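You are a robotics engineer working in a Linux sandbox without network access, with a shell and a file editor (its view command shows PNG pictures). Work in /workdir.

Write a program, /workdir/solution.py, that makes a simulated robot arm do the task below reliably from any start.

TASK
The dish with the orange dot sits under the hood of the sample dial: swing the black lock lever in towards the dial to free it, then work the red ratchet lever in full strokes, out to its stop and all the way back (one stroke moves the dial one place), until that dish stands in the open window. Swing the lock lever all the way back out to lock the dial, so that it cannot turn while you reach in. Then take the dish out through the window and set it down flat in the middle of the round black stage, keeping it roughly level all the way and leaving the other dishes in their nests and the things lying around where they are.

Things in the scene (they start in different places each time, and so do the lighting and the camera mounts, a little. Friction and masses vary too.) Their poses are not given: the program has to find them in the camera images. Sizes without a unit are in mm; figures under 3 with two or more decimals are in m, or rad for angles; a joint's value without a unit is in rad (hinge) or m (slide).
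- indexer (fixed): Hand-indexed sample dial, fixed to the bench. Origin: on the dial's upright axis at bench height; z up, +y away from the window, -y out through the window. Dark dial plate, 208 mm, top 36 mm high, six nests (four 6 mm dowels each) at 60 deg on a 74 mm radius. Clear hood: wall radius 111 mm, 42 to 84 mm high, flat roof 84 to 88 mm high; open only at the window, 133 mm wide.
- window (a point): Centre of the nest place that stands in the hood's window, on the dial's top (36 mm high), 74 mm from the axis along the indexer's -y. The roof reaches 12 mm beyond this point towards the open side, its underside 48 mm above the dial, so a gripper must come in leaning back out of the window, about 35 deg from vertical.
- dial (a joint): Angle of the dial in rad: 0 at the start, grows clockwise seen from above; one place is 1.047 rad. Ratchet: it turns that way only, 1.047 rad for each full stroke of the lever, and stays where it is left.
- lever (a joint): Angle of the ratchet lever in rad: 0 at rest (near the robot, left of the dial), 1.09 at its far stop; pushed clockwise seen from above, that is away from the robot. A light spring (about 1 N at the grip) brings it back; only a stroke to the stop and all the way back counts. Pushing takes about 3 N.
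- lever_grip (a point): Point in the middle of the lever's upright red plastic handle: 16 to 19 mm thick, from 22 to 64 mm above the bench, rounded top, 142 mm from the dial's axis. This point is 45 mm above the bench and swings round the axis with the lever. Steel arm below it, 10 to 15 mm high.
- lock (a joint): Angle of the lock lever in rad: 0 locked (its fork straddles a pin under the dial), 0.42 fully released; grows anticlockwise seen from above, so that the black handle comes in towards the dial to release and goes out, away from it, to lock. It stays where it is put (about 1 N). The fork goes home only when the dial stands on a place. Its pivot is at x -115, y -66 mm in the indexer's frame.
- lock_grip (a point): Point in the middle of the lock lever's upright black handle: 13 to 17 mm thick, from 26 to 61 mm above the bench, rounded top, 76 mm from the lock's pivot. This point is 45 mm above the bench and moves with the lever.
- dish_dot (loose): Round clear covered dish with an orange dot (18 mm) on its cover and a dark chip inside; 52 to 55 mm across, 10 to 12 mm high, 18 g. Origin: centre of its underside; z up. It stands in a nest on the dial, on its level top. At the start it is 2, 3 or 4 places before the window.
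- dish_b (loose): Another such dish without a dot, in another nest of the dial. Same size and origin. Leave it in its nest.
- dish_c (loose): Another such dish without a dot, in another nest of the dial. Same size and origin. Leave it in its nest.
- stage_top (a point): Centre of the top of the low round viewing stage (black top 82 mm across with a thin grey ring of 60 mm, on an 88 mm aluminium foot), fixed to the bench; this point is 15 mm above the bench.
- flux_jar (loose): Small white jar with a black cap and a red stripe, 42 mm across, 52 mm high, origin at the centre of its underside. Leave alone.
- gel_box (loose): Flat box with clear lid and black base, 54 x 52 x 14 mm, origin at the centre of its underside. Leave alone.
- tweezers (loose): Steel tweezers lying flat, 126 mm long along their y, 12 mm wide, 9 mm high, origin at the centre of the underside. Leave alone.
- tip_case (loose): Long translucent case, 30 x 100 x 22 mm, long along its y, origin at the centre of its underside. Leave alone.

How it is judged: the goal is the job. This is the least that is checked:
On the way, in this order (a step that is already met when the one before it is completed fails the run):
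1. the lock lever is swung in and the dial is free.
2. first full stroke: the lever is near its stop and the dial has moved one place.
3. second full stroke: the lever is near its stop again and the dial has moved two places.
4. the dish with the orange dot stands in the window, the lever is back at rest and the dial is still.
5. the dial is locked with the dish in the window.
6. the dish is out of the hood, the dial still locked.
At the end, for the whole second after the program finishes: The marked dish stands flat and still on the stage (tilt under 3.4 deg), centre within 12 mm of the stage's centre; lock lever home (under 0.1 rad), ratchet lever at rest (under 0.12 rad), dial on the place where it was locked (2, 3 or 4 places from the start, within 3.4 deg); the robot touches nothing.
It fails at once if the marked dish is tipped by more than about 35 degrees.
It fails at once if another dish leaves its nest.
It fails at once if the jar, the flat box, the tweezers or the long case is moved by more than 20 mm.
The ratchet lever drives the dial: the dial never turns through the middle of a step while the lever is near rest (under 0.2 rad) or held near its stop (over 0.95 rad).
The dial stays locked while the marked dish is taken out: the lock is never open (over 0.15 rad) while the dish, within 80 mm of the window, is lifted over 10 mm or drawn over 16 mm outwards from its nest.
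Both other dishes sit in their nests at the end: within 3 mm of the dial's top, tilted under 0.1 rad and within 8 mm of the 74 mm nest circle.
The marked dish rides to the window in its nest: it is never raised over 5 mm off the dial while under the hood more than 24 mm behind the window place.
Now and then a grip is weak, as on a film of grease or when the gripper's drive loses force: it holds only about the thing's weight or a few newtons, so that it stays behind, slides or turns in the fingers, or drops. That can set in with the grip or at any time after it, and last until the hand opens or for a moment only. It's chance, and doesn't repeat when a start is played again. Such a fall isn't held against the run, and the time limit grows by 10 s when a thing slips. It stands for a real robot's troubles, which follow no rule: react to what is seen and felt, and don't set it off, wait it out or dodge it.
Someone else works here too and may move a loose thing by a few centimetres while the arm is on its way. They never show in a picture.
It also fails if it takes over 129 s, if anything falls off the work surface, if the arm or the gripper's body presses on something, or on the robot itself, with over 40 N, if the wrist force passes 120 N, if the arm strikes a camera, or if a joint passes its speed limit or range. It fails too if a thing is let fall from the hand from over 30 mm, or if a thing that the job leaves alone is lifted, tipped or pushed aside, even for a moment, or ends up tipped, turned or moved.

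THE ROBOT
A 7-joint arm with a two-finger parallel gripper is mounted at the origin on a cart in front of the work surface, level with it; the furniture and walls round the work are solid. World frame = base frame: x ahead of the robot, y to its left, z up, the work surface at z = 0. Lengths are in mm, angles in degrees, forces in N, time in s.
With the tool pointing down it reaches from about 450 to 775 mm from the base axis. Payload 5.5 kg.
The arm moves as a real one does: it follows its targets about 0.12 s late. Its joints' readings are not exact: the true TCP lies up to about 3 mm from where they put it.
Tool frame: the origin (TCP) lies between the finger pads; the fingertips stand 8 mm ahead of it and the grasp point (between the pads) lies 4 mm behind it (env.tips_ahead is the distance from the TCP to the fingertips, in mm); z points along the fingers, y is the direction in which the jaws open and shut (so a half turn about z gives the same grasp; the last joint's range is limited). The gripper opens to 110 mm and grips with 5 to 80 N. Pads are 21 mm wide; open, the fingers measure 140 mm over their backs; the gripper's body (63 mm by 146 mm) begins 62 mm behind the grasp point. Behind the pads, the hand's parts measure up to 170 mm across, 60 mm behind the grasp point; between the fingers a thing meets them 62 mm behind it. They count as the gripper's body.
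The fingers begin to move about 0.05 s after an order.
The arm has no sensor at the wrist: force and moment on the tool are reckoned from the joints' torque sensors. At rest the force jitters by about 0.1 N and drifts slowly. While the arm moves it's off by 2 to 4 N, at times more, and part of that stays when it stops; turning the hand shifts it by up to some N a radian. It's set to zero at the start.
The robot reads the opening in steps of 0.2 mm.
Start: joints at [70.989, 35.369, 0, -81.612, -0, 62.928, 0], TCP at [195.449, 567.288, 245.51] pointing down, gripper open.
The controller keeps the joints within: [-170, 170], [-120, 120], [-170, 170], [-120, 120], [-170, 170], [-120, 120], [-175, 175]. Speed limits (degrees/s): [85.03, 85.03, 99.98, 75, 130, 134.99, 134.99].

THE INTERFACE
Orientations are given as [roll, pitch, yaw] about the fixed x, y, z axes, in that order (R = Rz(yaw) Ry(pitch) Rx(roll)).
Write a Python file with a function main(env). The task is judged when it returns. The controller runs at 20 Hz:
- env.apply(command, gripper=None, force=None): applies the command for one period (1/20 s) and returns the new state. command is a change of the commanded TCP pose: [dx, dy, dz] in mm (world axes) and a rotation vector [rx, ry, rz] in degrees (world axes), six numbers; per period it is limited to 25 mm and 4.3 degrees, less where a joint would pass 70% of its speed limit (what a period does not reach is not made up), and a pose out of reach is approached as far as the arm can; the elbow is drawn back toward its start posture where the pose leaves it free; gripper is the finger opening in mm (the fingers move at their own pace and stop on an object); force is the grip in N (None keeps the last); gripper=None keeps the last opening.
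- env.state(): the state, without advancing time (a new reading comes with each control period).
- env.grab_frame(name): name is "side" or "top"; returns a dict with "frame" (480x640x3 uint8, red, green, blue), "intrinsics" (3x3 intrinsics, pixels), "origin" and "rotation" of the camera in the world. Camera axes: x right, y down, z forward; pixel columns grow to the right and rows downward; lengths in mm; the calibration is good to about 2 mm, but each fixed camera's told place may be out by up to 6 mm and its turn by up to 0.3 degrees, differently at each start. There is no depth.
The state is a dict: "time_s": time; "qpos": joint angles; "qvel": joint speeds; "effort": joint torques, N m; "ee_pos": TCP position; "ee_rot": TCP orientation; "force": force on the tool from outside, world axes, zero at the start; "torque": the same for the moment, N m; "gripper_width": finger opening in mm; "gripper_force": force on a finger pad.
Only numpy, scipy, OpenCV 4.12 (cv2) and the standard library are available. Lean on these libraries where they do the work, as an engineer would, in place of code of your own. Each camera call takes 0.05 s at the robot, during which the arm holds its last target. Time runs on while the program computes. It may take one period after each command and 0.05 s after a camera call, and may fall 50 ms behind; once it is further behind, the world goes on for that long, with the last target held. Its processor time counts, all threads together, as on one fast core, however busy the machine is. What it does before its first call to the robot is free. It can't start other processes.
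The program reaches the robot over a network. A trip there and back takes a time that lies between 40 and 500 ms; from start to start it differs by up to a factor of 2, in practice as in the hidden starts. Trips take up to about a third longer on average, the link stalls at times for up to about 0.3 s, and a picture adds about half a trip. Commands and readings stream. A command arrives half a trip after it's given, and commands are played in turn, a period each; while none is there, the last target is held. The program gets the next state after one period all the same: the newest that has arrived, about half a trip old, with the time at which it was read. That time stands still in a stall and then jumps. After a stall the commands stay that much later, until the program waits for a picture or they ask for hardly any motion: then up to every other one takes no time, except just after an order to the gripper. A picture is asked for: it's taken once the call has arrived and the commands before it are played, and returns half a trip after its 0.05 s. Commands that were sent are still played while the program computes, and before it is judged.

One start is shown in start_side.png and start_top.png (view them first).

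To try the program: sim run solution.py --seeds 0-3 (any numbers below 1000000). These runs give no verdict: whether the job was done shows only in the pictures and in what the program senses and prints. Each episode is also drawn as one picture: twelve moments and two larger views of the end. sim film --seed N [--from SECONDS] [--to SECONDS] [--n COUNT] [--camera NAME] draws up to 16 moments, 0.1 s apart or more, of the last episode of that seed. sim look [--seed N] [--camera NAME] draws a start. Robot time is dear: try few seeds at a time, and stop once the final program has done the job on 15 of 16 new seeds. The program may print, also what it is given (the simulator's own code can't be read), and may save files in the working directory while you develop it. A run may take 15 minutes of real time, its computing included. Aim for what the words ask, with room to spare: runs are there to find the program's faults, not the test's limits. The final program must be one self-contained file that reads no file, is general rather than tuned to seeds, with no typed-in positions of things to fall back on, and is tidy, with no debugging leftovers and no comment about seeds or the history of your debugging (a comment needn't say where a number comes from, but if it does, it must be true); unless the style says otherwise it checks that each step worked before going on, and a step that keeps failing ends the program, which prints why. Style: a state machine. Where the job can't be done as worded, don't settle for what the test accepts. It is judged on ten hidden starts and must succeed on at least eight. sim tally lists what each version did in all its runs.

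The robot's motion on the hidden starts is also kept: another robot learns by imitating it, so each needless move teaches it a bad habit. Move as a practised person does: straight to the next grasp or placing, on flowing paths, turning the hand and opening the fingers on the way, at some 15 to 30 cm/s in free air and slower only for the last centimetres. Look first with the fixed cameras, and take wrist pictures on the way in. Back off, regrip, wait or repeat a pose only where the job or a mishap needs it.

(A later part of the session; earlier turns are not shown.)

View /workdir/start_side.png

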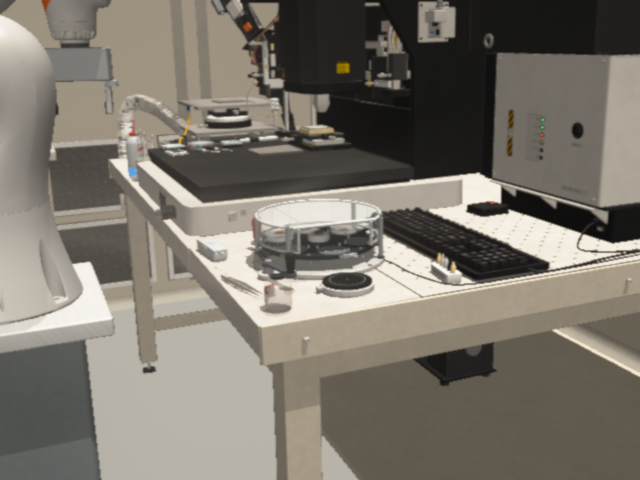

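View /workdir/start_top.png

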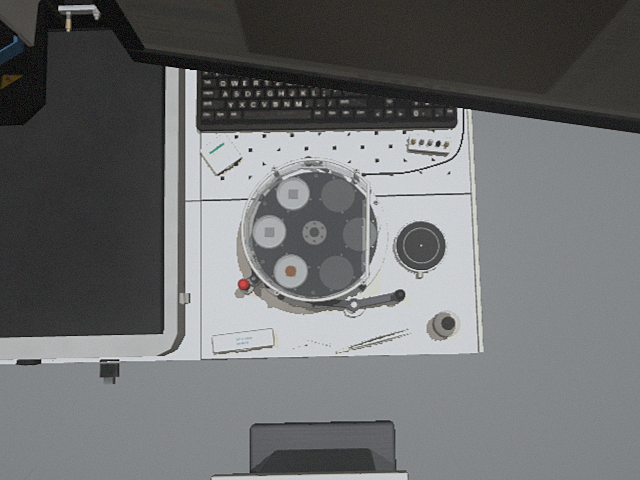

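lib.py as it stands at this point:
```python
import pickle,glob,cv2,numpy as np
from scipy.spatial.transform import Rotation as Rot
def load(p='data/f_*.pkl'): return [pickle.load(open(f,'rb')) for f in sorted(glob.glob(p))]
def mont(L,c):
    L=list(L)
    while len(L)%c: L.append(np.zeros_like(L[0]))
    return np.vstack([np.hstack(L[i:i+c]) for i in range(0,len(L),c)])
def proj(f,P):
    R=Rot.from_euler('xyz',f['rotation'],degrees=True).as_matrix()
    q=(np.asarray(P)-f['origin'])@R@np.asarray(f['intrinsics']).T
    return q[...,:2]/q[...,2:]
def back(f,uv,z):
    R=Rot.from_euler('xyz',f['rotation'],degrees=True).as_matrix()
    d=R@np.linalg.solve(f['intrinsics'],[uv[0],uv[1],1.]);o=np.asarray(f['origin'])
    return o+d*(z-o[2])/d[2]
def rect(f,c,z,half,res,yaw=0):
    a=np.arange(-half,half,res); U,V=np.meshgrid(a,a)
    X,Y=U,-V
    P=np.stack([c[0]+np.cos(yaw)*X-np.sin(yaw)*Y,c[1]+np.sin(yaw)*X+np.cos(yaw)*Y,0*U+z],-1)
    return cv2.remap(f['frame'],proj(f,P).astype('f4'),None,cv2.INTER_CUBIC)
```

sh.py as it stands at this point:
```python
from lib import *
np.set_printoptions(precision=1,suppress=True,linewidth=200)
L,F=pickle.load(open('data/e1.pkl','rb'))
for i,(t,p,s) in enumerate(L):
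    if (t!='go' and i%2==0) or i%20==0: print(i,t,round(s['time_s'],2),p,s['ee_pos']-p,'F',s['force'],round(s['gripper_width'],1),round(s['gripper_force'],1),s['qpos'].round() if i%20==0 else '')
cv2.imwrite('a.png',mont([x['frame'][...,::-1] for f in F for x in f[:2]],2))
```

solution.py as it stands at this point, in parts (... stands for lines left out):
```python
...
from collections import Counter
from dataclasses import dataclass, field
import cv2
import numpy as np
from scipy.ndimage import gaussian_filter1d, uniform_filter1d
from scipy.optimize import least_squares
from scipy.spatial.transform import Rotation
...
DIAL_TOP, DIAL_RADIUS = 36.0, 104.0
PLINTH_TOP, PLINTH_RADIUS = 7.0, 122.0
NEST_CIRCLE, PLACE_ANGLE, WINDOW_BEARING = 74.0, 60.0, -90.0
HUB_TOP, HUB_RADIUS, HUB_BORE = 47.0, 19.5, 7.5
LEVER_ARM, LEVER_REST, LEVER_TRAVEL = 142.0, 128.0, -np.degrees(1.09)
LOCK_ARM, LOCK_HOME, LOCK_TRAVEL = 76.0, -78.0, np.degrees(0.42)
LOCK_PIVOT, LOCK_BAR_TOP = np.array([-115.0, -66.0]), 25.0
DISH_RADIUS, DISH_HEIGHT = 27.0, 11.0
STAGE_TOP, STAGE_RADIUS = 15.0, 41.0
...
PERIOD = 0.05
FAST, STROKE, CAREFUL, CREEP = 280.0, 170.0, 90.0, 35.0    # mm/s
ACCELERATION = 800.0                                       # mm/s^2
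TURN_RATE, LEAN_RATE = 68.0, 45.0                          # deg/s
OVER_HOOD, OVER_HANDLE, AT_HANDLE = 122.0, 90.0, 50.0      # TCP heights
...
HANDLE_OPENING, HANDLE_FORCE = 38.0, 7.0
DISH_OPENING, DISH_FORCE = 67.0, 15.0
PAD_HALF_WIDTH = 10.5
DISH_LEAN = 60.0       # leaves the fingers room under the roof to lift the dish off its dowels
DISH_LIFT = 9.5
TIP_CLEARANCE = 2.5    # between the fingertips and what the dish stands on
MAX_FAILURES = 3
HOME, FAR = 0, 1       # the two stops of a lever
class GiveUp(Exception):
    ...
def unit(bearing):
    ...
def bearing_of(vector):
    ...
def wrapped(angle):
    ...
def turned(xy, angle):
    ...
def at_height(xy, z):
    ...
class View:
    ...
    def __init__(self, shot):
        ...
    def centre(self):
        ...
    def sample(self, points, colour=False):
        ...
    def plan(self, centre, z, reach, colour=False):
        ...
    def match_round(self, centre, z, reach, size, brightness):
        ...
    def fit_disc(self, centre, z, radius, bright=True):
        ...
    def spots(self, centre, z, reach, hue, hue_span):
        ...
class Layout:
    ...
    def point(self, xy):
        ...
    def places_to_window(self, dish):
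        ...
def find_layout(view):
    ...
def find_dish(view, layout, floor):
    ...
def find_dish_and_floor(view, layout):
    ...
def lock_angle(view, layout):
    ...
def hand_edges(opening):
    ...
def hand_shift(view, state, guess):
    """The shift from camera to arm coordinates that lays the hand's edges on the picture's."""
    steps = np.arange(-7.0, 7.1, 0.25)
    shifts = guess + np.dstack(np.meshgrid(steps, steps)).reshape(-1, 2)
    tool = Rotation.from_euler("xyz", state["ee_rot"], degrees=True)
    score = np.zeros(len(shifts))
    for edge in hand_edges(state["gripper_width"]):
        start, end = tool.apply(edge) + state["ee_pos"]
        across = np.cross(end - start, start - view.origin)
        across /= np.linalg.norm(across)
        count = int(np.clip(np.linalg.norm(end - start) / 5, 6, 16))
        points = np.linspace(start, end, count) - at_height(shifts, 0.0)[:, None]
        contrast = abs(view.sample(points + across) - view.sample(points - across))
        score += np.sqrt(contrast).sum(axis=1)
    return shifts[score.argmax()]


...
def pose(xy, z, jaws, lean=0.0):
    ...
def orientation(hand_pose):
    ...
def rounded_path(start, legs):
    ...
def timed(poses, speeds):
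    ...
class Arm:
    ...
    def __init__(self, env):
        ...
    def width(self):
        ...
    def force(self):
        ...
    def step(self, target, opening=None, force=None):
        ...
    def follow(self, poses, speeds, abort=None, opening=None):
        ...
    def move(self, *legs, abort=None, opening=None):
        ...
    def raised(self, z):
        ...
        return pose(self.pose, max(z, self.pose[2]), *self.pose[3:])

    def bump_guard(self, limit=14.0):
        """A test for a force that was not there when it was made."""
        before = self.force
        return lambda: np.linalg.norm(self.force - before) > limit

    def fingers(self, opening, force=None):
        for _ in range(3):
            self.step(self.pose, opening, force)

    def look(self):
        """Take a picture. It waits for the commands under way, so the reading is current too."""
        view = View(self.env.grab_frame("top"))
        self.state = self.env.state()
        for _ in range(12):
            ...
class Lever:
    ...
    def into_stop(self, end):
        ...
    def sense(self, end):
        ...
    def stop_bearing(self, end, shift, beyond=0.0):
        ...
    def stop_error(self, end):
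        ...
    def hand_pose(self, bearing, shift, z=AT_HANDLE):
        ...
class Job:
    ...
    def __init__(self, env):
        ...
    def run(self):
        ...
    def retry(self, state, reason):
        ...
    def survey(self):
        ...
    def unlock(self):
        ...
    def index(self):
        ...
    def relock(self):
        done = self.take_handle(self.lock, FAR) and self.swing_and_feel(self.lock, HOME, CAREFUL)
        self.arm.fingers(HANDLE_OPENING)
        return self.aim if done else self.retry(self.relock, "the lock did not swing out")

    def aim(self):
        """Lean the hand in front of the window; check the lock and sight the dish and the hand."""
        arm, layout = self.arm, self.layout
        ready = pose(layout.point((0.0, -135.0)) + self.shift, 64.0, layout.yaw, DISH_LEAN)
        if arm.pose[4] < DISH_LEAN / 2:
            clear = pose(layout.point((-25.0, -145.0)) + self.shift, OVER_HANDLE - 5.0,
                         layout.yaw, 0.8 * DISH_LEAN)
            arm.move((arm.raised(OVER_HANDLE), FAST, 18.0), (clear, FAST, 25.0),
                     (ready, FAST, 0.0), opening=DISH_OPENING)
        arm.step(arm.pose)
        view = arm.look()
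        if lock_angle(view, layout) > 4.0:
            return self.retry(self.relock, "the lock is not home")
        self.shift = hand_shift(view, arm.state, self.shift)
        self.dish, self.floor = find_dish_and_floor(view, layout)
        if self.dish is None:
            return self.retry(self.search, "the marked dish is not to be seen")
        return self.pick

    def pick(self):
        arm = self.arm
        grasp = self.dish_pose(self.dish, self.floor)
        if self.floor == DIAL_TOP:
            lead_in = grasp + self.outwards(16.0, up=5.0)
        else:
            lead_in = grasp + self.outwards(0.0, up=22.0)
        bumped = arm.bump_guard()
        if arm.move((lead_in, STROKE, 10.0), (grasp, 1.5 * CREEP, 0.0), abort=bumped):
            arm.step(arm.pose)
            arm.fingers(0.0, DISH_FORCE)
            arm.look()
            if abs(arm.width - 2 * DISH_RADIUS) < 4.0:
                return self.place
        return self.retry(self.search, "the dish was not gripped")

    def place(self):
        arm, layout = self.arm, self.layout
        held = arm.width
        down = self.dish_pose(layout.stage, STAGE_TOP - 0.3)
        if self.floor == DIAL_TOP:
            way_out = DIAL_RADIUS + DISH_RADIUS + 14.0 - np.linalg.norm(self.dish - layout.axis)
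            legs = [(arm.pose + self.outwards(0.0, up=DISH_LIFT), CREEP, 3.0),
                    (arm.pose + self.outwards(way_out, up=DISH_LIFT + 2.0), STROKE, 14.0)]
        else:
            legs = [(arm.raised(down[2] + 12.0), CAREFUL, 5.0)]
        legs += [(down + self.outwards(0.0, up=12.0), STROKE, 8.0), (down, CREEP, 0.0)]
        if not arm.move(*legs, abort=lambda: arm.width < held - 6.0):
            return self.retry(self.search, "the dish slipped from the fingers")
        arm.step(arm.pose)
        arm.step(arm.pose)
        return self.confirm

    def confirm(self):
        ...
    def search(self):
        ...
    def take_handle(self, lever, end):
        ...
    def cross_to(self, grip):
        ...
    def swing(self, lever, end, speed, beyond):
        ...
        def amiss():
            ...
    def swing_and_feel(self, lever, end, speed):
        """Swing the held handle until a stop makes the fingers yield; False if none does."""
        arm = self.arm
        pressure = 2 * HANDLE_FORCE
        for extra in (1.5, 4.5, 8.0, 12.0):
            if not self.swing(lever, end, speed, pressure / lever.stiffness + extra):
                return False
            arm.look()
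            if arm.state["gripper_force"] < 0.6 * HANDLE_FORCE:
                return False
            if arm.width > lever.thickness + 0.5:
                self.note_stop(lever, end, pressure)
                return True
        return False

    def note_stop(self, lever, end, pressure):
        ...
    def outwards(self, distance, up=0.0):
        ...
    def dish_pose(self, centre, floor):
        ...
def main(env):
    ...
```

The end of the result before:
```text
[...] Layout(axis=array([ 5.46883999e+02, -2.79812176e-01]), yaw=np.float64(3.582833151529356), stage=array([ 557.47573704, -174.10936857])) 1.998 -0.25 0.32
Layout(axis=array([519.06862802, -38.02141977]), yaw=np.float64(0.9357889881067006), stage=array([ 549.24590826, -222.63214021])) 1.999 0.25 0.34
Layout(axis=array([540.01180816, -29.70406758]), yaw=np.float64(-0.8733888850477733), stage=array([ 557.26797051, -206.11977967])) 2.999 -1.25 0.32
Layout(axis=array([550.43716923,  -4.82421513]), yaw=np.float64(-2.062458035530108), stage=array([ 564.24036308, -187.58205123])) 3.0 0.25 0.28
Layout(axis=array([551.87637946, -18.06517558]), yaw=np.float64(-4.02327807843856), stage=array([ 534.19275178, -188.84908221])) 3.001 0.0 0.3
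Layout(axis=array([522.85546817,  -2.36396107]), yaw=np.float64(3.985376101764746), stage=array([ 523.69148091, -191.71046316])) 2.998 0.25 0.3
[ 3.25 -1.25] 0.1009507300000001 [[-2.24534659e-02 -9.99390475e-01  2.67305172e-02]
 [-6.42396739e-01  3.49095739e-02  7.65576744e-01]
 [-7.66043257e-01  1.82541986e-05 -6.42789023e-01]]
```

```bash
cd /workdir; sim run dbg.py --seeds 0-1
```

```text
seed 0: ran (34.32 s, 0.07 s of it while the program computed)
  peaks (forces smoothed over 0.04 s; joint_speed as a share of its limit): {'wrist_N': 17.81, 'joint_speed': 0.5}
  printed:
      0.0 s  SURVEY
       places 2.995
      0.3 s  UNLOCK
       stop lock 1 err -2.8 w 22.3 d 16.2 p 14.0 [-2.2 -1.5]
      5.9 s  INDEX
       places 2.994
       lock 30.5
             the marked dish has not reached the window; trying again
      6.7 s  INDEX
       stop ratchet 1 err -1.9 w 20.3 d 18.1 p 14.0 [-2.6 -1. ]
       places 0.014
     18.0 s  RELOCK
       stop lock 0 err 2.6 w 17.2 d 16.2 p 14.0 [-2.5 -1. ]
     21.8 s  AIM
       lock -2.0
       hand [-2.5 -1. ] [-1.  -2.7]
     24.4 s  PICK
             the dish was not gripped; trying again
     25.7 s  SEARCH
     27.5 s  PICK
             the dish was not gripped; trying again
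     29.4 s  SEARCH
     31.1 s  PICK
    Gave up: the dish was not gripped.
       id 368498
seed 1: ran (32.62 s, 0.07 s of it while the program computed)
  peaks (forces smoothed over 0.04 s; joint_speed as a share of its limit): {'wrist_N': 17.4, 'joint_speed': 0.51}
  printed:
      0.0 s  SURVEY
       places 1.999
      0.3 s  UNLOCK
       stop lock 0 err -3.2 w 18.1 d 15.5 p 12.9 [2.9 0.7]
       stop lock 1 err -1.4 w 25.2 d 16.2 p 14.0 [ 3.6 -5.5]
      5.9 s  INDEX
       places 1.999
       lock 24.5
             the marked dish has not reached the window; trying again
      6.8 s  INDEX
       stop ratchet 1 err 8.3 w 19.4 d 18.1 p 14.0 [ 5. -8.]
       places 0.012
     16.2 s  RELOCK
       stop lock 0 err -3.1 w 22.7 d 16.2 p 14.0 [ 5. -8.]
     20.7 s  AIM
       lock -2.25
       hand [ 5. -8.] [ 6.2 -8.5]
     23.1 s  PICK
             the dish was not gripped; trying again
     24.4 s  SEARCH
     26.1 s  PICK
             the dish was not gripped; trying again
     27.8 s  SEARCH
     29.5 s  PICK
    Gave up: the dish was not gripped.
       id 368274
seed 0 drawn, picture: /workdir/pics/film_11_0.png
seed 1 drawn, picture: /workdir/pics/film_11_1.png
2 run
```

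```bash
cd /workdir; cat > sh.py <<'E'
from lib import *
import sys
np.set_printoptions(precision=1,suppress=True,linewidth=200)
L,F,H=pickle.load(open('data/r_%s.pkl'%sys.argv[1],'rb'));a=list(map(float,sys.argv[2:]))
for p,g,s in L:
    if any(x<=s['time_s']<=y for x,y in zip(a[::2],a[1::2])): print(round(s['time_s'],2),g,p,s['ee_pos'],'F',s['force'],round(s['gripper_width'],1),round(s['gripper_force'],1))
cv2.imwrite('a.png',mont([f[0]['frame'][90:400,160:560,::-1] for f in F],4))
E
python3 sh.py 368498 4.8 7 24.2 26.3
```

View /workdir/a.png

```text
4.8 None [ 461.1 -163.5   50. ] [ 457.5 -164.4   50. ] F [-5.4 -0.6  0.8] 16.2 7.0
4.83 None [ 464.6 -162.6   50. ] [ 457.5 -164.3   50. ] F [-5.5 -0.7  0.9] 16.2 7.0
4.89 None [ 468.7 -161.3   50. ] [ 457.5 -164.4   50. ] F [-5.4 -0.6  0.7] 16.2 7.0
4.95 None [ 472.9 -159.7   50. ] [ 457.5 -164.3   50. ] F [-5.6 -0.3  0.7] 16.2 7.0
5.0 None [ 477.  -157.8   50. ] [ 457.8 -164.2   50. ] F [-6.6  0.1  0.8] 16.2 7.0
5.05 None [ 481.  -155.8   50. ] [ 458.6 -164.1   50. ] F [-6.3  0.   2. ] 16.2 7.0
5.1 None [ 484.4 -153.8   50. ] [ 460.3 -163.6   50. ] F [-7.6  0.1  2.3] 16.2 7.0
5.14 None [ 486.9 -152.2   50. ] [ 462.5 -163.    50. ] F [-7.2 -0.7  1.4] 16.2 7.0
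5.2 None [ 488.1 -151.3   50. ] [ 466.5 -161.8   50. ] F [-7.9  0.6  2.7] 16.2 7.0
5.24 None [ 488.6 -151.    50. ] [ 469.7 -160.6   50. ] F [-7.3  1.9  2. ] 16.2 7.0
5.29 None [ 488.7 -151.    50. ] [ 473.7 -159.    50. ] F [-8.2  2.6  3.6] 16.2 7.0
5.68 pic [ 488.7 -151.    50. ] [ 487.1 -151.    49.7] F [-24.2  -3.2   3.9] 22.3 7.0
5.72 None [ 488.7 -151.    50. ] [ 487.1 -151.    49.7] F [-24.   -3.2   4. ] 22.3 7.0
5.76 None [ 488.7 -151.    50. ] [ 487.1 -151.    49.7] F [-24.1  -3.    3.8] 22.3 7.0
5.83 38.0 [ 488.7 -151.    50. ] [ 487.1 -151.    49.7] F [-24.2  -2.9   3.9] 22.3 7.0
5.88 38.0 [ 488.7 -151.    50. ] [ 487.1 -151.    49.7] F [-24.1  -2.9   3.9] 22.3 7.0
5.93 38.0 [ 488.7 -151.    50. ] [ 487.1 -151.    49.7] F [-24.1  -2.7   3.7] 22.3 7.0
5.97 None [ 488.7 -151.    50.3] [ 487.1 -151.    49.7] F [-24.1  -3.    4. ] 22.3 7.0
6.02 None [ 488.7 -151.    51.7] [ 487.1 -151.    49.7] F [-24.   -2.8   3.7] 22.3 7.0
6.08 None [ 488.7 -151.    54.7] [ 487.8 -151.    49.8] F [-7.2 -0.6 -1.6] 27.1 0.0
6.12 None [ 488.7 -151.    56.5] [ 488.5 -151.    49.9] F [-6.8 -1.2 -1.7] 33.4 0.0
6.17 None [ 488.7 -151.    57.2] [ 488.6 -151.    50. ] F [-7.1 -1.1 -1.7] 36.5 0.0
6.22 38.0 [ 488.7 -151.    57.2] [ 488.6 -151.    50. ] F [-7.2 -1.4 -2.1] 37.5 0.0
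6.28 38.0 [ 488.7 -151.    57.2] [ 488.6 -151.    50.4] F [-7.2 -1.1 -2.7] 37.8 0.0
6.32 38.0 [ 488.7 -151.    57.2] [ 488.6 -150.9   51. ] F [-7.1 -0.8 -2.5] 38.0 0.0
6.72 pic [ 488.7 -151.    57.2] [ 488.7 -151.    57.2] F [-7.  -1.2 -0.8] 38.0 0.0
6.78 None [ 488.7 -151.    57.6] [ 488.7 -151.    57.2] F [-7.2 -1.3 -0.8] 38.0 0.0
6.81 None [ 488.7 -151.    58.9] [ 488.7 -151.    57.2] F [-7.1 -1.3 -0.9] 38.0 0.0
6.87 None [ 488.7 -151.    61.9] [ 488.7 -150.9   57.2] F [-7.4 -0.9 -0.9] 38.0 0.0
6.92 None [ 488.7 -151.    66.9] [ 488.7 -151.    57.2] F [-7.3 -0.8 -0.8] 38.0 0.0
6.97 None [ 488.7 -150.9   73.9] [ 488.7 -151.    57.2] F [-7.4 -1.1 -0.7] 38.0 0.0
24.4 pic [ 554.3 -162.9   64. ] [ 554.3 -162.9   64. ] F [-2.2 -3.1  5. ] 67.0 0.0
24.45 None [ 554.3 -162.5   63.9] [ 554.3 -162.9   64. ] F [-2.1 -3.1  5. ] 67.0 0.0
24.49 None [ 554.4 -161.2   63.7] [ 554.3 -162.9   64. ] F [-2.1 -3.   5.1] 67.0 0.0
24.53 None [ 554.7 -158.3   63.2] [ 554.3 -162.9   64. ] F [-2.2 -3.1  5.2] 67.0 0.0
24.59 None [ 555.1 -153.4   62.4] [ 554.3 -162.9   64. ] F [-2.1 -3.   5.4] 67.0 0.0
24.65 None [ 555.7 -146.7   61.2] [ 554.3 -162.9   64. ] F [-2.4 -3.1  5.3] 67.0 0.0
24.7 None [ 556.5 -138.9   59.9] [ 554.3 -162.8   64. ] F [-2.5 -3.1  4.9] 67.0 0.0
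24.74 None [ 557.2 -130.6   58.4] [ 554.3 -162.6   63.9] F [-2.9 -3.7  5.3] 67.0 0.0
24.78 None [ 557.8 -123.    56.9] [ 554.4 -161.9   63.8] F [-3.1 -3.3  5.4] 67.0 0.0
24.85 None [ 558.2 -116.7   55.4] [ 554.6 -159.5   63.4] F [-2.9 -5.   5.8] 67.0 0.0
24.89 None [ 558.4 -112.2   54.2] [ 554.9 -156.8   62.9] F [-4.  -4.7  5.4] 67.0 0.0
24.95 None [ 558.5 -108.9   53.2] [ 555.4 -150.9   61.8] F [-3.2 -4.7  6. ] 67.0 0.0
25.0 None [ 558.6 -106.5   52.4] [ 556.1 -144.3   60.7] F [-2.  -4.5  6. ] 67.0 0.0
25.03 None [ 558.7 -104.8   51.9] [ 556.5 -139.4   59.8] F [-2.7 -3.7  5.5] 67.0 0.0
25.1 None [ 558.7 -104.    51.6] [ 557.4 -129.3   58. ] F [-3.2 -2.1  5.7] 67.0 0.0
25.14 None [ 558.7 -103.8   51.6] [ 557.8 -123.4   56.8] F [-2.5 -1.7  6. ] 67.0 0.0
25.19 None [ 558.7 -103.8   51.6] [ 558.1 -117.5   55.5] F [-2.8 -1.3  4.6] 67.0 0.0
25.25 0.0 [ 558.7 -103.8   51.6] [ 558.4 -112.3   54.1] F [-2.9 -3.1  6.1] 67.0 0.0
25.3 0.0 [ 558.7 -103.8   51.6] [ 558.5 -109.1   53.2] F [-3.6 -1.6  6.1] 67.0 0.0
25.32 0.0 [ 558.7 -103.8   51.6] [ 558.5 -107.8   52.8] F [-3.5 -0.9  6.3] 67.0 0.0
25.74 pic [ 558.7 -103.8   51.6] [ 558.7 -103.9   51.6] F [-2.4 -3.5  8.2] 49.9 15.0
25.79 67.0 [ 558.7 -103.8   51.6] [ 558.7 -103.9   51.6] F [-2.7 -3.6  8.2] 49.9 15.0
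25.85 67.0 [ 558.7 -103.8   51.6] [ 558.7 -103.9   51.6] F [-2.7 -3.7  8.2] 49.9 15.0
25.9 67.0 [ 558.7 -103.8   51.6] [ 558.7 -103.8   51.6] F [-2.7 -3.5  8.3] 49.9 15.0
25.93 None [ 558.7 -104.1   51.8] [ 558.7 -103.8   51.6] F [-2.6 -3.8  8.3] 49.9 15.0
26.0 None [ 558.6 -105.2   52.6] [ 558.7 -103.9   51.6] F [-2.6 -3.6  8.2] 49.9 15.0
26.05 None [ 558.6 -107.4   54.3] [ 558.7 -103.9   51.6] F [-2.3 -3.2  7.3] 54.4 0.0
26.09 None [ 558.5 -110.6   56.7] [ 558.7 -103.8   51.6] F [-2.3 -3.3  7.1] 61.7 0.0
26.12 None [ 558.4 -114.5   59.5] [ 558.7 -103.8   51.6] F [-2.3 -3.2  7.1] 64.4 0.0
26.19 None [ 558.2 -119.5   62.4] [ 558.7 -103.9   51.6] F [-2.5 -3.   7. ] 66.3 0.0
26.23 None [ 558.  -126.    65.1] [ 558.6 -104.1   51.8] F [-2.5 -2.8  6.5] 66.8 0.0
26.29 None [ 557.7 -133.8   67. ] [ 558.6 -104.9   52.4] F [-2.7 -2.   5. ] 67.0 0.0
```

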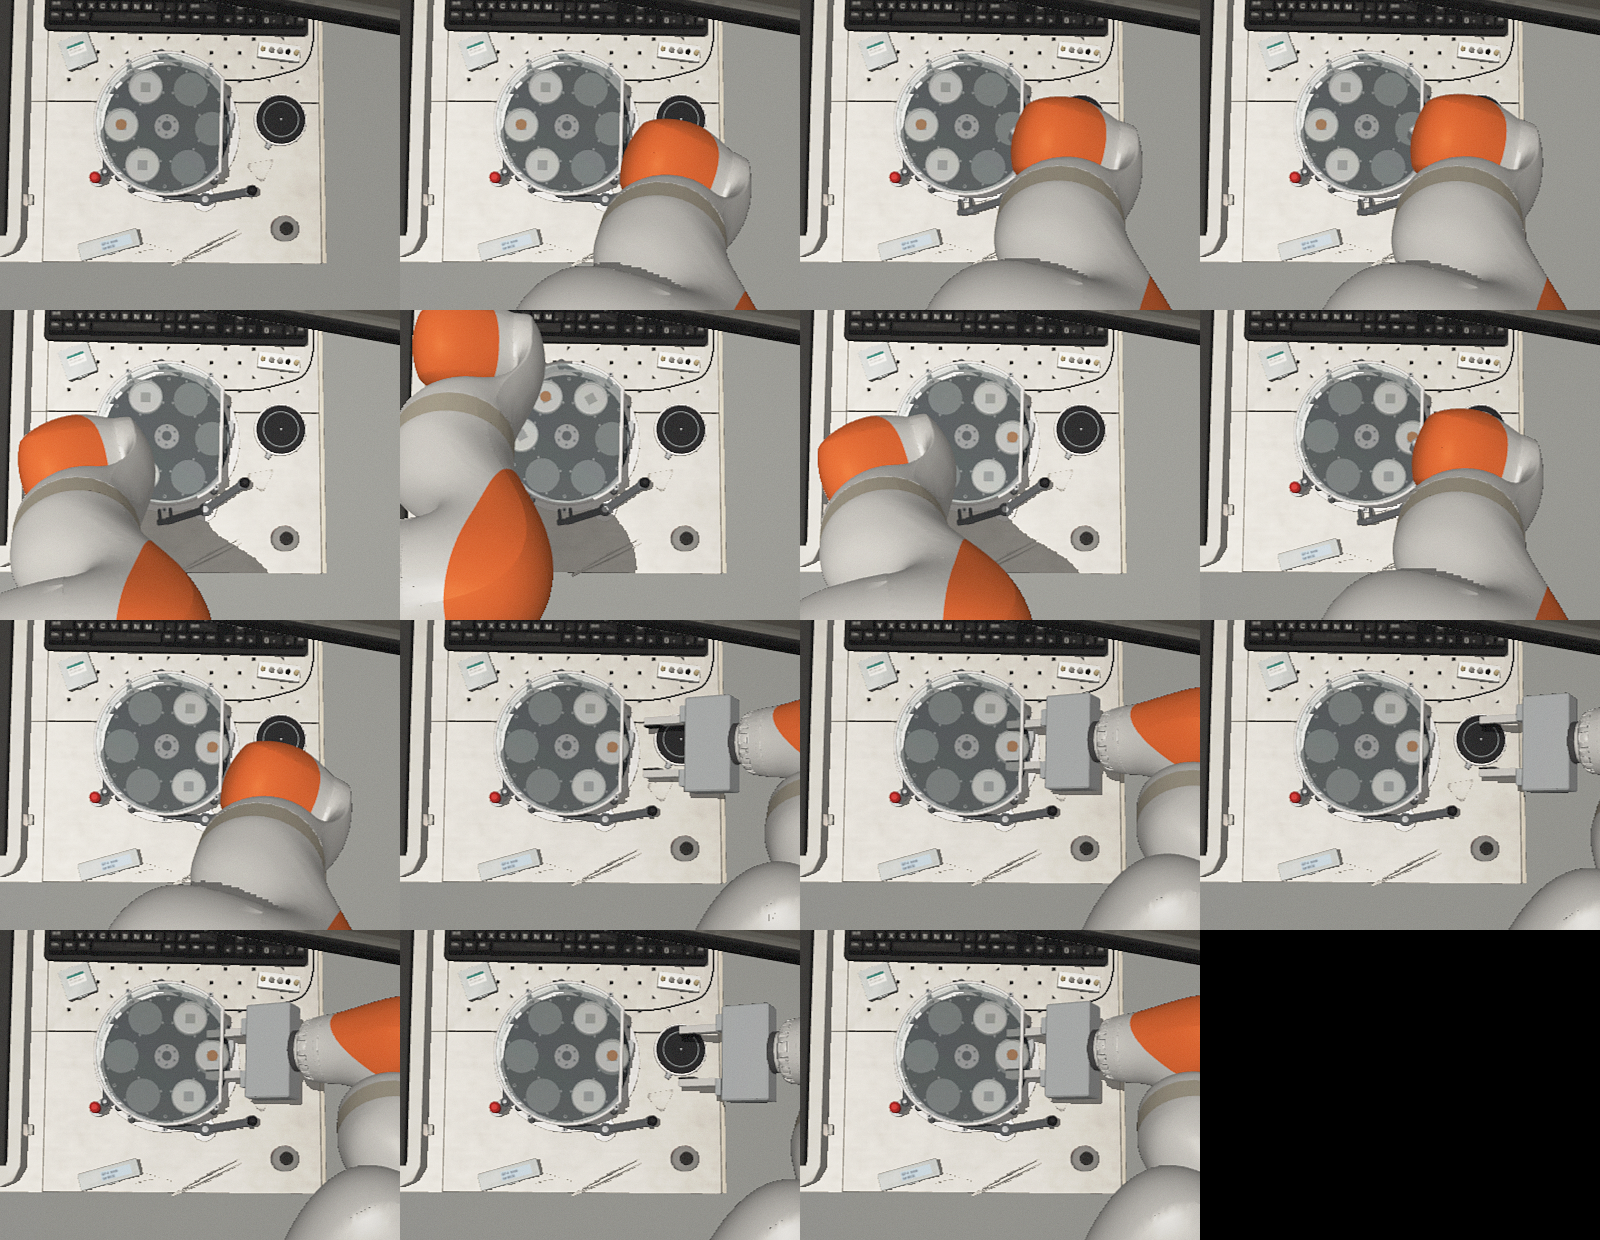

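```bash
cd /workdir; cat > v5.py <<'E'
from lib import *
import solution as S,sys
out=[]
def crop(f,s,sh):
    u=proj(f,s['ee_pos']).astype(int);x0,y0=u[0]-35,u[1]-60;k=5
    im=cv2.resize(f['frame'][y0:y0+120,x0:x0+140,::-1],None,fx=k,fy=k,interpolation=cv2.INTER_CUBIC)
    R=Rot.from_euler('xyz',s['ee_rot'],degrees=True)
    if sh is not None:
      for e in S.hand_edges(s['gripper_width']):
        uv=((proj(f,R.apply(e)+s['ee_pos']-[*sh,0])-[x0,y0]+.5)*k).astype(int).tolist(); cv2.line(im,uv[0],uv[1],(0,255,0))
    return im
for k in sys.argv[1:]:
    L,F,H=pickle.load(open('data/r_%s.pkl'%k,'rb'))
    print([round(f[1]['gripper_width'],1) for f in F])
    i,s,g,r=H[0]; out+=[crop(F[i][0],s,r),crop(*F[i+1],None)]
cv2.imwrite('a.png',mont(out,2))
E
python3 v5.py 368498 368274
```

View /workdir/a.png

```text
[110.6, 16.2, 22.3, 38.0, 18.1, 20.1, 37.8, 16.2, 17.2, 67.0, 49.9, 67.0, 49.9, 67.0, 49.9]
[110.6, 18.1, 24.9, 38.0, 18.1, 18.1, 19.4, 37.8, 16.2, 16.5, 22.7, 67.0, 49.9, 67.0, 49.9, 67.0, 49.9]
```

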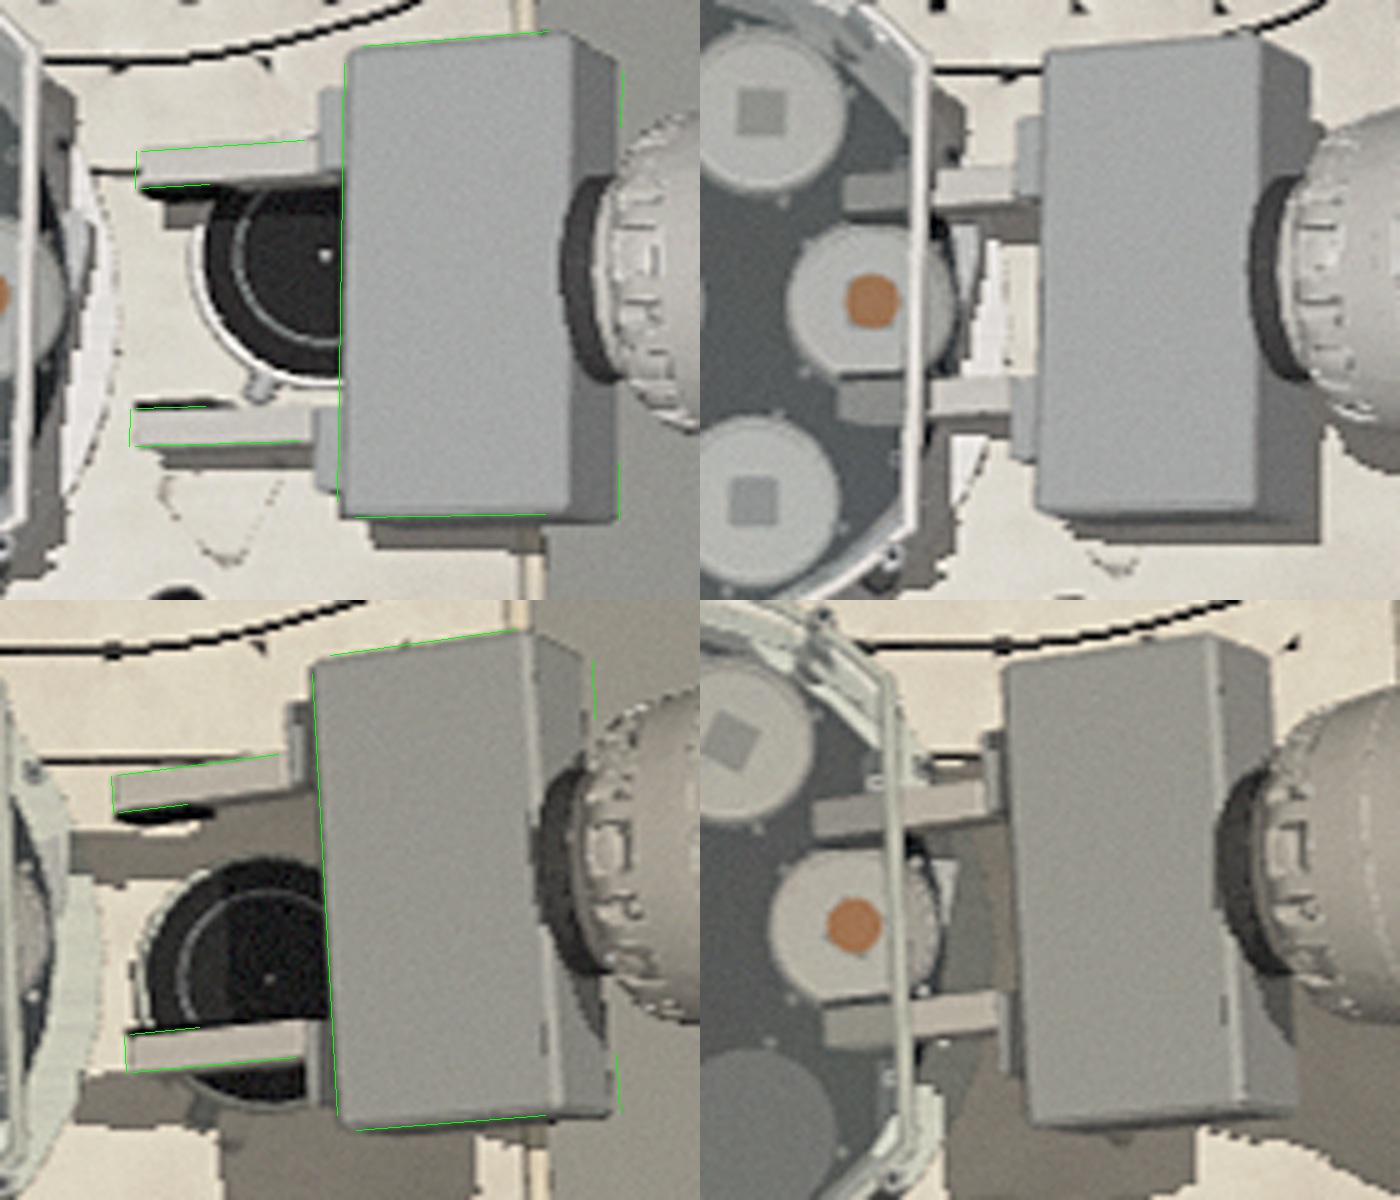

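```bash
cd /workdir; python3 - <<'E'
s=open('solution.py').read()
def rep(a,b):
    global s
    assert s.count(a)==1,a
    s=s.replace(a,b)
rep('''        """A test for a force that was not there when it was made."""
        before = self.force
        return lambda: np.linalg.norm(self.force - before) > limit
''','''        """A test for a force that was not there when the readings showed the hand setting off."""
        start, free = np.asarray(self.state["ee_pos"]), None

        def bumped():
            nonlocal free
            if free is None and np.linalg.norm(self.state["ee_pos"] - start) > 4.0:
                free = self.force
            return free is not None and np.linalg.norm(self.force - free) > limit

        return bumped
''')
rep("if abs(arm.width - 2 * DISH_RADIUS) < 4.0:","if 46.0 < arm.width < 58.0 and arm.state[\"gripper_force\"] > 0.6 * DISH_FORCE:")
rep("        held = arm.width\n","")
rep("arm.width < held - 6.0","arm.width < DISH_RADIUS")
rep("for extra in (1.5, 4.5, 8.0, 12.0)","for extra in (3.0, 6.0, 9.0, 12.0)")
rep('''self.swing_and_feel(self.lock, HOME, CAREFUL)
''','''self.swing(self.lock, HOME, CAREFUL, 3.0)
        self.arm.hold(3)
''')
rep('''    def fingers(self, opening, force=None):
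        for _ in range(3):
            self.step(self.pose, opening, force)
''','''    def hold(self, periods):
        """Let the arm catch up with its target."""
        for _ in range(periods):
            self.step(self.pose)

    def fingers(self, opening, force=None):
        self.step(self.pose, opening, force)
        self.hold(2)
''')
rep('''        arm.step(arm.pose)
        arm.step(arm.pose)
''','''        arm.hold(3)
''')
s=s.replace("arm.step(arm.pose)","arm.hold(1)")
rep("np.arange(-7.0, 7.1, 0.25)","np.arange(-6.0, 6.1, 0.25)")
s=s.replace("-141)","-140)")
open('solution.py','w').write(s)
E
cat solution.py dbg_tail.py > dbg.py; sim run dbg.py --seeds 1-4
```

```text
seed 1: ran (27.75 s, 0.07 s of it while the program computed)
  peaks (forces smoothed over 0.04 s; joint_speed as a share of its limit): {'wrist_N': 17.98, 'joint_speed': 0.5}
  printed:
      0.0 s  SURVEY
       places 1.999
      0.3 s  UNLOCK
       stop lock 0 err -3.2 w 18.1 d 15.5 p 12.9 [2.9 0.7]
       stop lock 1 err -1.5 w 28.3 d 16.2 p 14.0 [ 3.6 -5.7]
      5.9 s  INDEX
       places 1.999
       lock 36.0
             the marked dish has not reached the window; trying again
      7.4 s  INDEX
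       stop ratchet 1 err 8.3 w 22.5 d 18.1 p 14.0 [ 5.  -8.1]
       places 0.012
     16.4 s  RELOCK
     19.9 s  AIM
       lock -2.25
       hand [ 5.  -8.1] [ 6.2 -8.6]
     22.3 s  PICK
     23.6 s  PLACE
     25.2 s  CONFIRM
    Done: the dish stands 1.0 mm from the middle of the stage.
       id 368274
seed 2: ran (32.01 s, 0.06 s of it while the program computed)
  peaks (forces smoothed over 0.04 s; joint_speed as a share of its limit): {'wrist_N': 17.83, 'joint_speed': 0.51}
  printed:
      0.0 s  SURVEY
       places 1.998
      0.4 s  UNLOCK
       stop lock 1 err -4.8 w 29.0 d 16.2 p 14.0 [-3.5 -2.9]
      6.3 s  INDEX
       stop ratchet 1 err -2.6 w 22.7 d 18.1 p 14.0 [-3.7 -2.6]
       places 0.014
     15.7 s  RELOCK
     19.5 s  AIM
       lock -1.75
       hand [-3.7 -2.6] [-2.5 -2.8]
     22.2 s  PICK
             the dish was not gripped; trying again
     23.8 s  SEARCH
     25.8 s  PICK
     27.7 s  PLACE
     29.1 s  CONFIRM
    Done: the dish stands 1.5 mm from the middle of the stage.
       id 354546
seed 3: ran (37.66 s, 0.07 s of it while the program computed)
  peaks (forces smoothed over 0.04 s; joint_speed as a share of its limit): {'wrist_N': 71.12, 'joint_speed': 0.43}
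  printed:
      0.0 s  SURVEY
       places 1.999
      0.4 s  UNLOCK
       stop lock 0 err -1.7 w 16.2 d 15.5 p 9.9 [1.6 0.4]
       stop lock 1 err 2.9 w 17.4 d 16.2 p 14.0 [1.4 2.5]
      6.5 s  INDEX
       stop ratchet 0 err -4.9 w 18.1 d 18.1 p 6.6 [1.1 4.6]
       stop ratchet 1 err 0.1 w 19.8 d 18.1 p 14.0 [1.6 3.8]
       places 4.421
       lock 23.5
             the marked dish has not reached the window; trying again
     15.9 s  INDEX
       places 4.470
       lock 23.5
             the marked dish has not reached the window; trying again
     30.5 s  INDEX
       places -0.602
    Gave up: the marked dish has gone past the window.
       id 369797
seed 4: ran (30.65 s, 0.07 s of it while the program computed)
  peaks (forces smoothed over 0.04 s; joint_speed as a share of its limit): {'wrist_N': 17.92, 'joint_speed': 0.47}
  printed:
      0.0 s  SURVEY
       places 3.001
      0.4 s  UNLOCK
       stop lock 0 err -7.0 w 25.4 d 15.5 p 14.2 [6.6 0.9]
       stop lock 1 err 4.3 w 23.5 d 16.2 p 14.0 [ 6.6 -1.7]
      6.5 s  INDEX
       stop ratchet 1 err 6.7 w 22.0 d 18.1 p 14.0 [ 6.6 -1.7]
       places 0.007
     18.4 s  RELOCK
     22.2 s  AIM
       lock -1.25
       hand [ 6.6 -1.7] [ 8.9 -3. ]
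     24.7 s  PICK
     26.3 s  PLACE
     27.8 s  CONFIRM
    Done: the dish stands 1.3 mm from the middle of the stage.
       id 370465
seed 1 drawn, picture: /workdir/pics/film_15_1.png
seed 2 drawn, picture: /workdir/pics/film_15_2.png
seed 3 drawn, picture: /workdir/pics/film_15_3.png
seed 4 drawn, picture: /workdir/pics/film_15_4.png
4 run
```

```bash
cd /workdir; python3 sh.py 368274 5.8 7; echo; python3 sh.py 354546 22.8 24.4; echo; python3 sh.py 369797 12.2 16 | awk 'NR%2'
```

View /workdir/a.png

```text
5.83 38.0 [ 473.5 -140.9   50. ] [ 472.1 -141.1   49.8] F [-14.7   1.3   7.6] 28.3 7.0
5.88 None [ 473.5 -140.9   50. ] [ 472.1 -141.1   49.8] F [-14.8   1.4   7.5] 28.3 7.0
5.94 None [ 473.5 -140.9   50. ] [ 472.1 -141.1   49.8] F [-14.9   1.4   7.7] 28.3 7.0
5.99 None [ 473.5 -140.9   50.3] [ 472.1 -141.1   49.8] F [-15.1   1.5   7.5] 28.3 7.0
6.04 None [ 473.5 -140.9   51.7] [ 472.1 -141.1   49.8] F [-14.8   1.2   7.6] 28.3 7.0
6.08 None [ 473.5 -140.9   54.7] [ 472.1 -141.1   49.8] F [-8.9  1.8  1.7] 29.0 3.8
6.11 None [ 473.5 -140.9   59.7] [ 472.9 -141.    49.9] F [ 1.5  5.  -0.5] 33.2 0.0
6.17 None [ 473.5 -140.9   66.7] [ 473.4 -140.9   50. ] F [ 0.4  4.8 -0.4] 36.5 0.0
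6.23 None [ 473.5 -140.7   75.6] [ 473.5 -140.9   50. ] F [ 0.3  5.1 -0.8] 37.8 0.0
6.28 None [ 473.4 -139.9   85.7] [ 473.4 -140.9   50.3] F [-0.2  5.2 -1.5] 38.0 0.0
6.33 None [ 473.1 -137.8   95.4] [ 473.4 -140.9   51.1] F [-0.1  5.6 -1.6] 38.0 0.0
6.39 None [ 472.8 -134.3  103.6] [ 473.4 -140.9   53.3] F [ 0.   5.3 -1.4] 38.0 0.0
6.44 None [ 472.2 -129.4  110.1] [ 473.3 -140.8   56.9] F [ 2.1  6.1 -2.1] 38.0 0.0
6.48 None [ 471.5 -123.   115.1] [ 473.3 -140.8   61.4] F [ 3.8  4.4 -3.4] 38.0 0.0
6.53 None [ 470.6 -114.8  118.8] [ 473.3 -140.8   67.1] F [ 3.2  4.5 -2.1] 38.0 0.0
6.58 None [ 469.5 -104.7  120.9] [ 473.4 -140.3   77. ] F [ 2.6  4.7 -1.2] 38.0 0.0
6.63 None [468.2 -92.6 121.8] [ 473.3 -139.1   86.2] F [ 3.7  4.2 -0.4] 38.0 0.5
6.67 None [466.7 -79.3 122. ] [ 473.2 -138.    92.2] F [  3.3 -17.2 -12.9] 38.0 11.4
6.74 None [465.9 -71.3 122.1] [ 472.7 -132.8  104. ] F [3.  3.8 1. ] 37.8 0.0
6.78 None [465.5 -68.  122.2] [ 472.3 -128.2  109.2] F [3.1 4.  1.2] 38.0 0.0
6.83 38.0 [465.5 -68.  122.2] [ 471.7 -122.8  113.5] F [2.3 4.3 0.9] 38.0 0.0
6.88 None [465.5 -68.  122.2] [ 470.7 -113.1  117.8] F [2.9 3.  0.7] 38.0 0.0
6.92 None [465.5 -68.  122.2] [ 469.8 -105.1  119.7] F [4.3 6.7 0.8] 38.0 0.0

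22.82 None [550.3 -80.1  52.5] [ 551.6 -133.4   63.2] F [ 0.4 -2.1  0.4] 67.0 0.0
22.84 None [550.2 -78.3  52. ] [ 551.6 -131.6   62.9] F [ 0.7 -2.5 -0.5] 67.0 0.0
22.91 None [550.2 -77.4  51.7] [ 551.6 -124.6   61.7] F [ 0.5 -2.1  0.2] 67.0 0.0
22.94 None [550.2 -77.2  51.6] [ 551.5 -120.1   61. ] F [ 0.8 -2.8 -0.3] 67.0 0.0
22.98 None [550.2 -77.2  51.6] [ 551.5 -114.    60. ] F [ 0.3 -1.3 -0.7] 67.0 0.0
23.06 0.0 [550.2 -77.2  51.6] [ 551.3 -103.    58.1] F [-0.3 -0.3  0.2] 67.0 0.0
23.11 None [550.2 -77.2  51.6] [551.1 -96.8  56.8] F [-0.4 -1.1 -0.7] 67.0 0.0
23.17 None [550.2 -77.2  51.6] [550.9 -90.5  55.4] F [-0.3 -0.1 -0.9] 67.0 0.0
23.79 pic [550.2 -77.2  51.6] [550.2 -77.2  51.6] F [-0.7 -1.3  0.3] 50.6 1.0
23.85 67.0 [550.2 -77.2  51.6] [550.2 -77.2  51.6] F [-0.7 -1.7  0.1] 50.6 0.8
23.9 None [550.2 -77.2  51.6] [550.2 -77.2  51.6] F [-0.8 -1.5  0.3] 50.6 0.7
23.95 None [550.2 -77.2  51.6] [550.2 -77.2  51.6] F [-0.7 -1.4  0.3] 50.6 0.7
24.0 None [550.2 -77.4  51.8] [550.2 -77.2  51.6] F [-0.7 -1.4  0.3] 50.6 0.7
24.03 None [550.2 -78.5  52.6] [550.2 -77.2  51.6] F [-0.7 -1.3  0.2] 50.6 0.7
24.1 None [550.4 -80.7  54.3] [550.2 -77.2  51.6] F [-0.6 -1.6  0.1] 50.6 0.7
24.14 None [550.6 -83.9  56.7] [550.2 -77.2  51.6] F [-0.6 -1.4  0.3] 50.6 0.7
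24.18 None [550.8 -87.8  59.5] [550.2 -77.2  51.6] F [-0.5 -1.3  0.3] 50.6 0.7
24.24 None [551.1 -92.8  62.4] [550.2 -77.2  51.6] F [-0.7 -1.3  0.3] 55.4 0.0
24.29 None [551.5 -99.3  65.1] [550.2 -77.2  51.6] F [-0.8 -1.3  0.3] 62.9 0.0
24.34 None [ 551.9 -107.1   67. ] [550.2 -77.2  51.6] F [-0.7 -1.5  0.3] 65.6 0.0
24.39 None [ 552.3 -115.5   68.2] [550.2 -77.2  51.6] F [-0.6 -1.4  0. ] 66.5 0.0

12.22 None [448.2  87.8  50. ] [526.4 107.6  49.8] F [-1.9  3.8 -6.4] 18.1 7.0
12.32 None [437.1  80.6  50. ] [510.5 107.3  49.8] F [-1.5  4.  -7.9] 18.1 7.0
12.41 None [432.2  76.9  50. ] [495.7 105.4  49.8] F [-2.4  4.7 -7.2] 18.1 7.0
12.5 None [431.3  76.1  50. ] [480.8 101.9  49.8] F [-2.7  6.1 -8.1] 18.1 7.0
12.6 None [432.7  77.2  50. ] [465.   96.2  49.8] F [-3.4  5.2 -8.2] 18.1 7.0
12.72 None [438.5  81.5  50. ] [448.2  87.6  49.7] F [ -4.1   3.1 -10.4] 18.1 7.0
12.81 None [450.4  89.   50. ] [438.5  81.4  49.8] F [-3.5 -1.  -9.8] 18.1 7.0
12.88 None [465.4  96.4  50. ] [434.   78.1  49.8] F [ -1.9  -2.  -13.3] 18.1 7.0
12.99 None [481.2 102.   50. ] [432.   76.4  49.9] F [  2.4  -0.7 -13.7] 18.1 7.0
13.09 None [497.6 105.7  50. ] [432.7  77.1  49.9] F [ -0.8  -3.2 -11.5] 18.1 7.0
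13.22 None [514.4 107.5  50. ] [439.6  82.1  49.8] F [-4.3 -0.8 -7.3] 18.1 7.0
13.32 None [531.2 107.2  50. ] [450.9  89.2  49.8] F [-7.3  3.7 -4.3] 18.1 7.0
13.42 None [547.8 105.   50. ] [465.4  96.4  49.8] F [-7.3  5.6 -4.5] 18.1 7.0
13.51 None [563.5 101.   50. ] [479.9 101.6  49.8] F [-5.1  8.1 -2.9] 18.1 7.0
13.62 None [574.1  97.3  50. ] [497.7 105.7  49.8] F [-4.6  7.9 -3. ] 18.1 7.0
13.7 None [578.2  95.6  50. ] [511.6 107.3  49.8] F [-3.3  6.7 -2.9] 18.1 7.0
13.82 None [578.9  95.3  50. ] [531.3 107.2  49.9] F [-2.2  6.1 -2.6] 18.1 7.0
13.89 None [577.2  96.   50. ] [543.8 105.7  49.9] F [-4.   5.8 -1.6] 18.1 7.0
14.02 None [570.5  98.7  50. ] [562.8 101.2  49.9] F [-0.4  3.1 -1.1] 18.1 7.0
14.12 None [557.1 102.9  50. ] [572.9  97.6  50. ] F [-2.   0.1  0. ] 18.1 7.0
14.21 None [540.7 106.2  50. ] [577.1  95.9  50. ] F [-1.7 -1.2  1.7] 18.1 7.0
14.28 None [523.9 107.6  50. ] [578.1  95.5  49.9] F [-4.7 -0.2  1.3] 18.1 7.0
14.42 None [507.1 107.   50. ] [576.1  96.3  50. ] F [ 0.3 -2.8 -1.2] 18.1 7.0
14.52 None [490.5 104.4  50. ] [568.9  99.1  49.9] F [ 0.3  1.9 -1.1] 18.1 7.0
14.61 None [474.3  99.8  50. ] [557.3 102.8  49.9] F [ 0.5  4.5 -2.2] 18.1 7.0
14.7 None [458.8  93.4  50. ] [542.9 105.8  49.9] F [-0.6  6.4 -1.6] 18.1 7.0
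14.81 None [444.6  85.6  50. ] [525.  107.6  49.9] F [ 0.2  5.6 -3.1] 18.1 7.0
14.89 None [435.3  79.2  50. ] [510.9 107.3  49.9] F [-2.4  7.4 -3.9] 18.1 7.0
15.0 None [431.8  76.5  50. ] [492.9 104.9  49.9] F [-2.9  6.5 -4.6] 18.1 7.0
15.1 None [431.3  76.1  50. ] [476.6 100.6  49.8] F [-2.6  6.7 -4.5] 18.1 7.0
15.21 None [431.3  76.1  50. ] [459.7  93.8  49.8] F [-5.5  6.1 -4.8] 18.1 7.0
15.94 pic [431.3  76.1  50. ] [431.3  76.1  50. ] F [ 0.3  0.1 -1.3] 38.0 0.0
```

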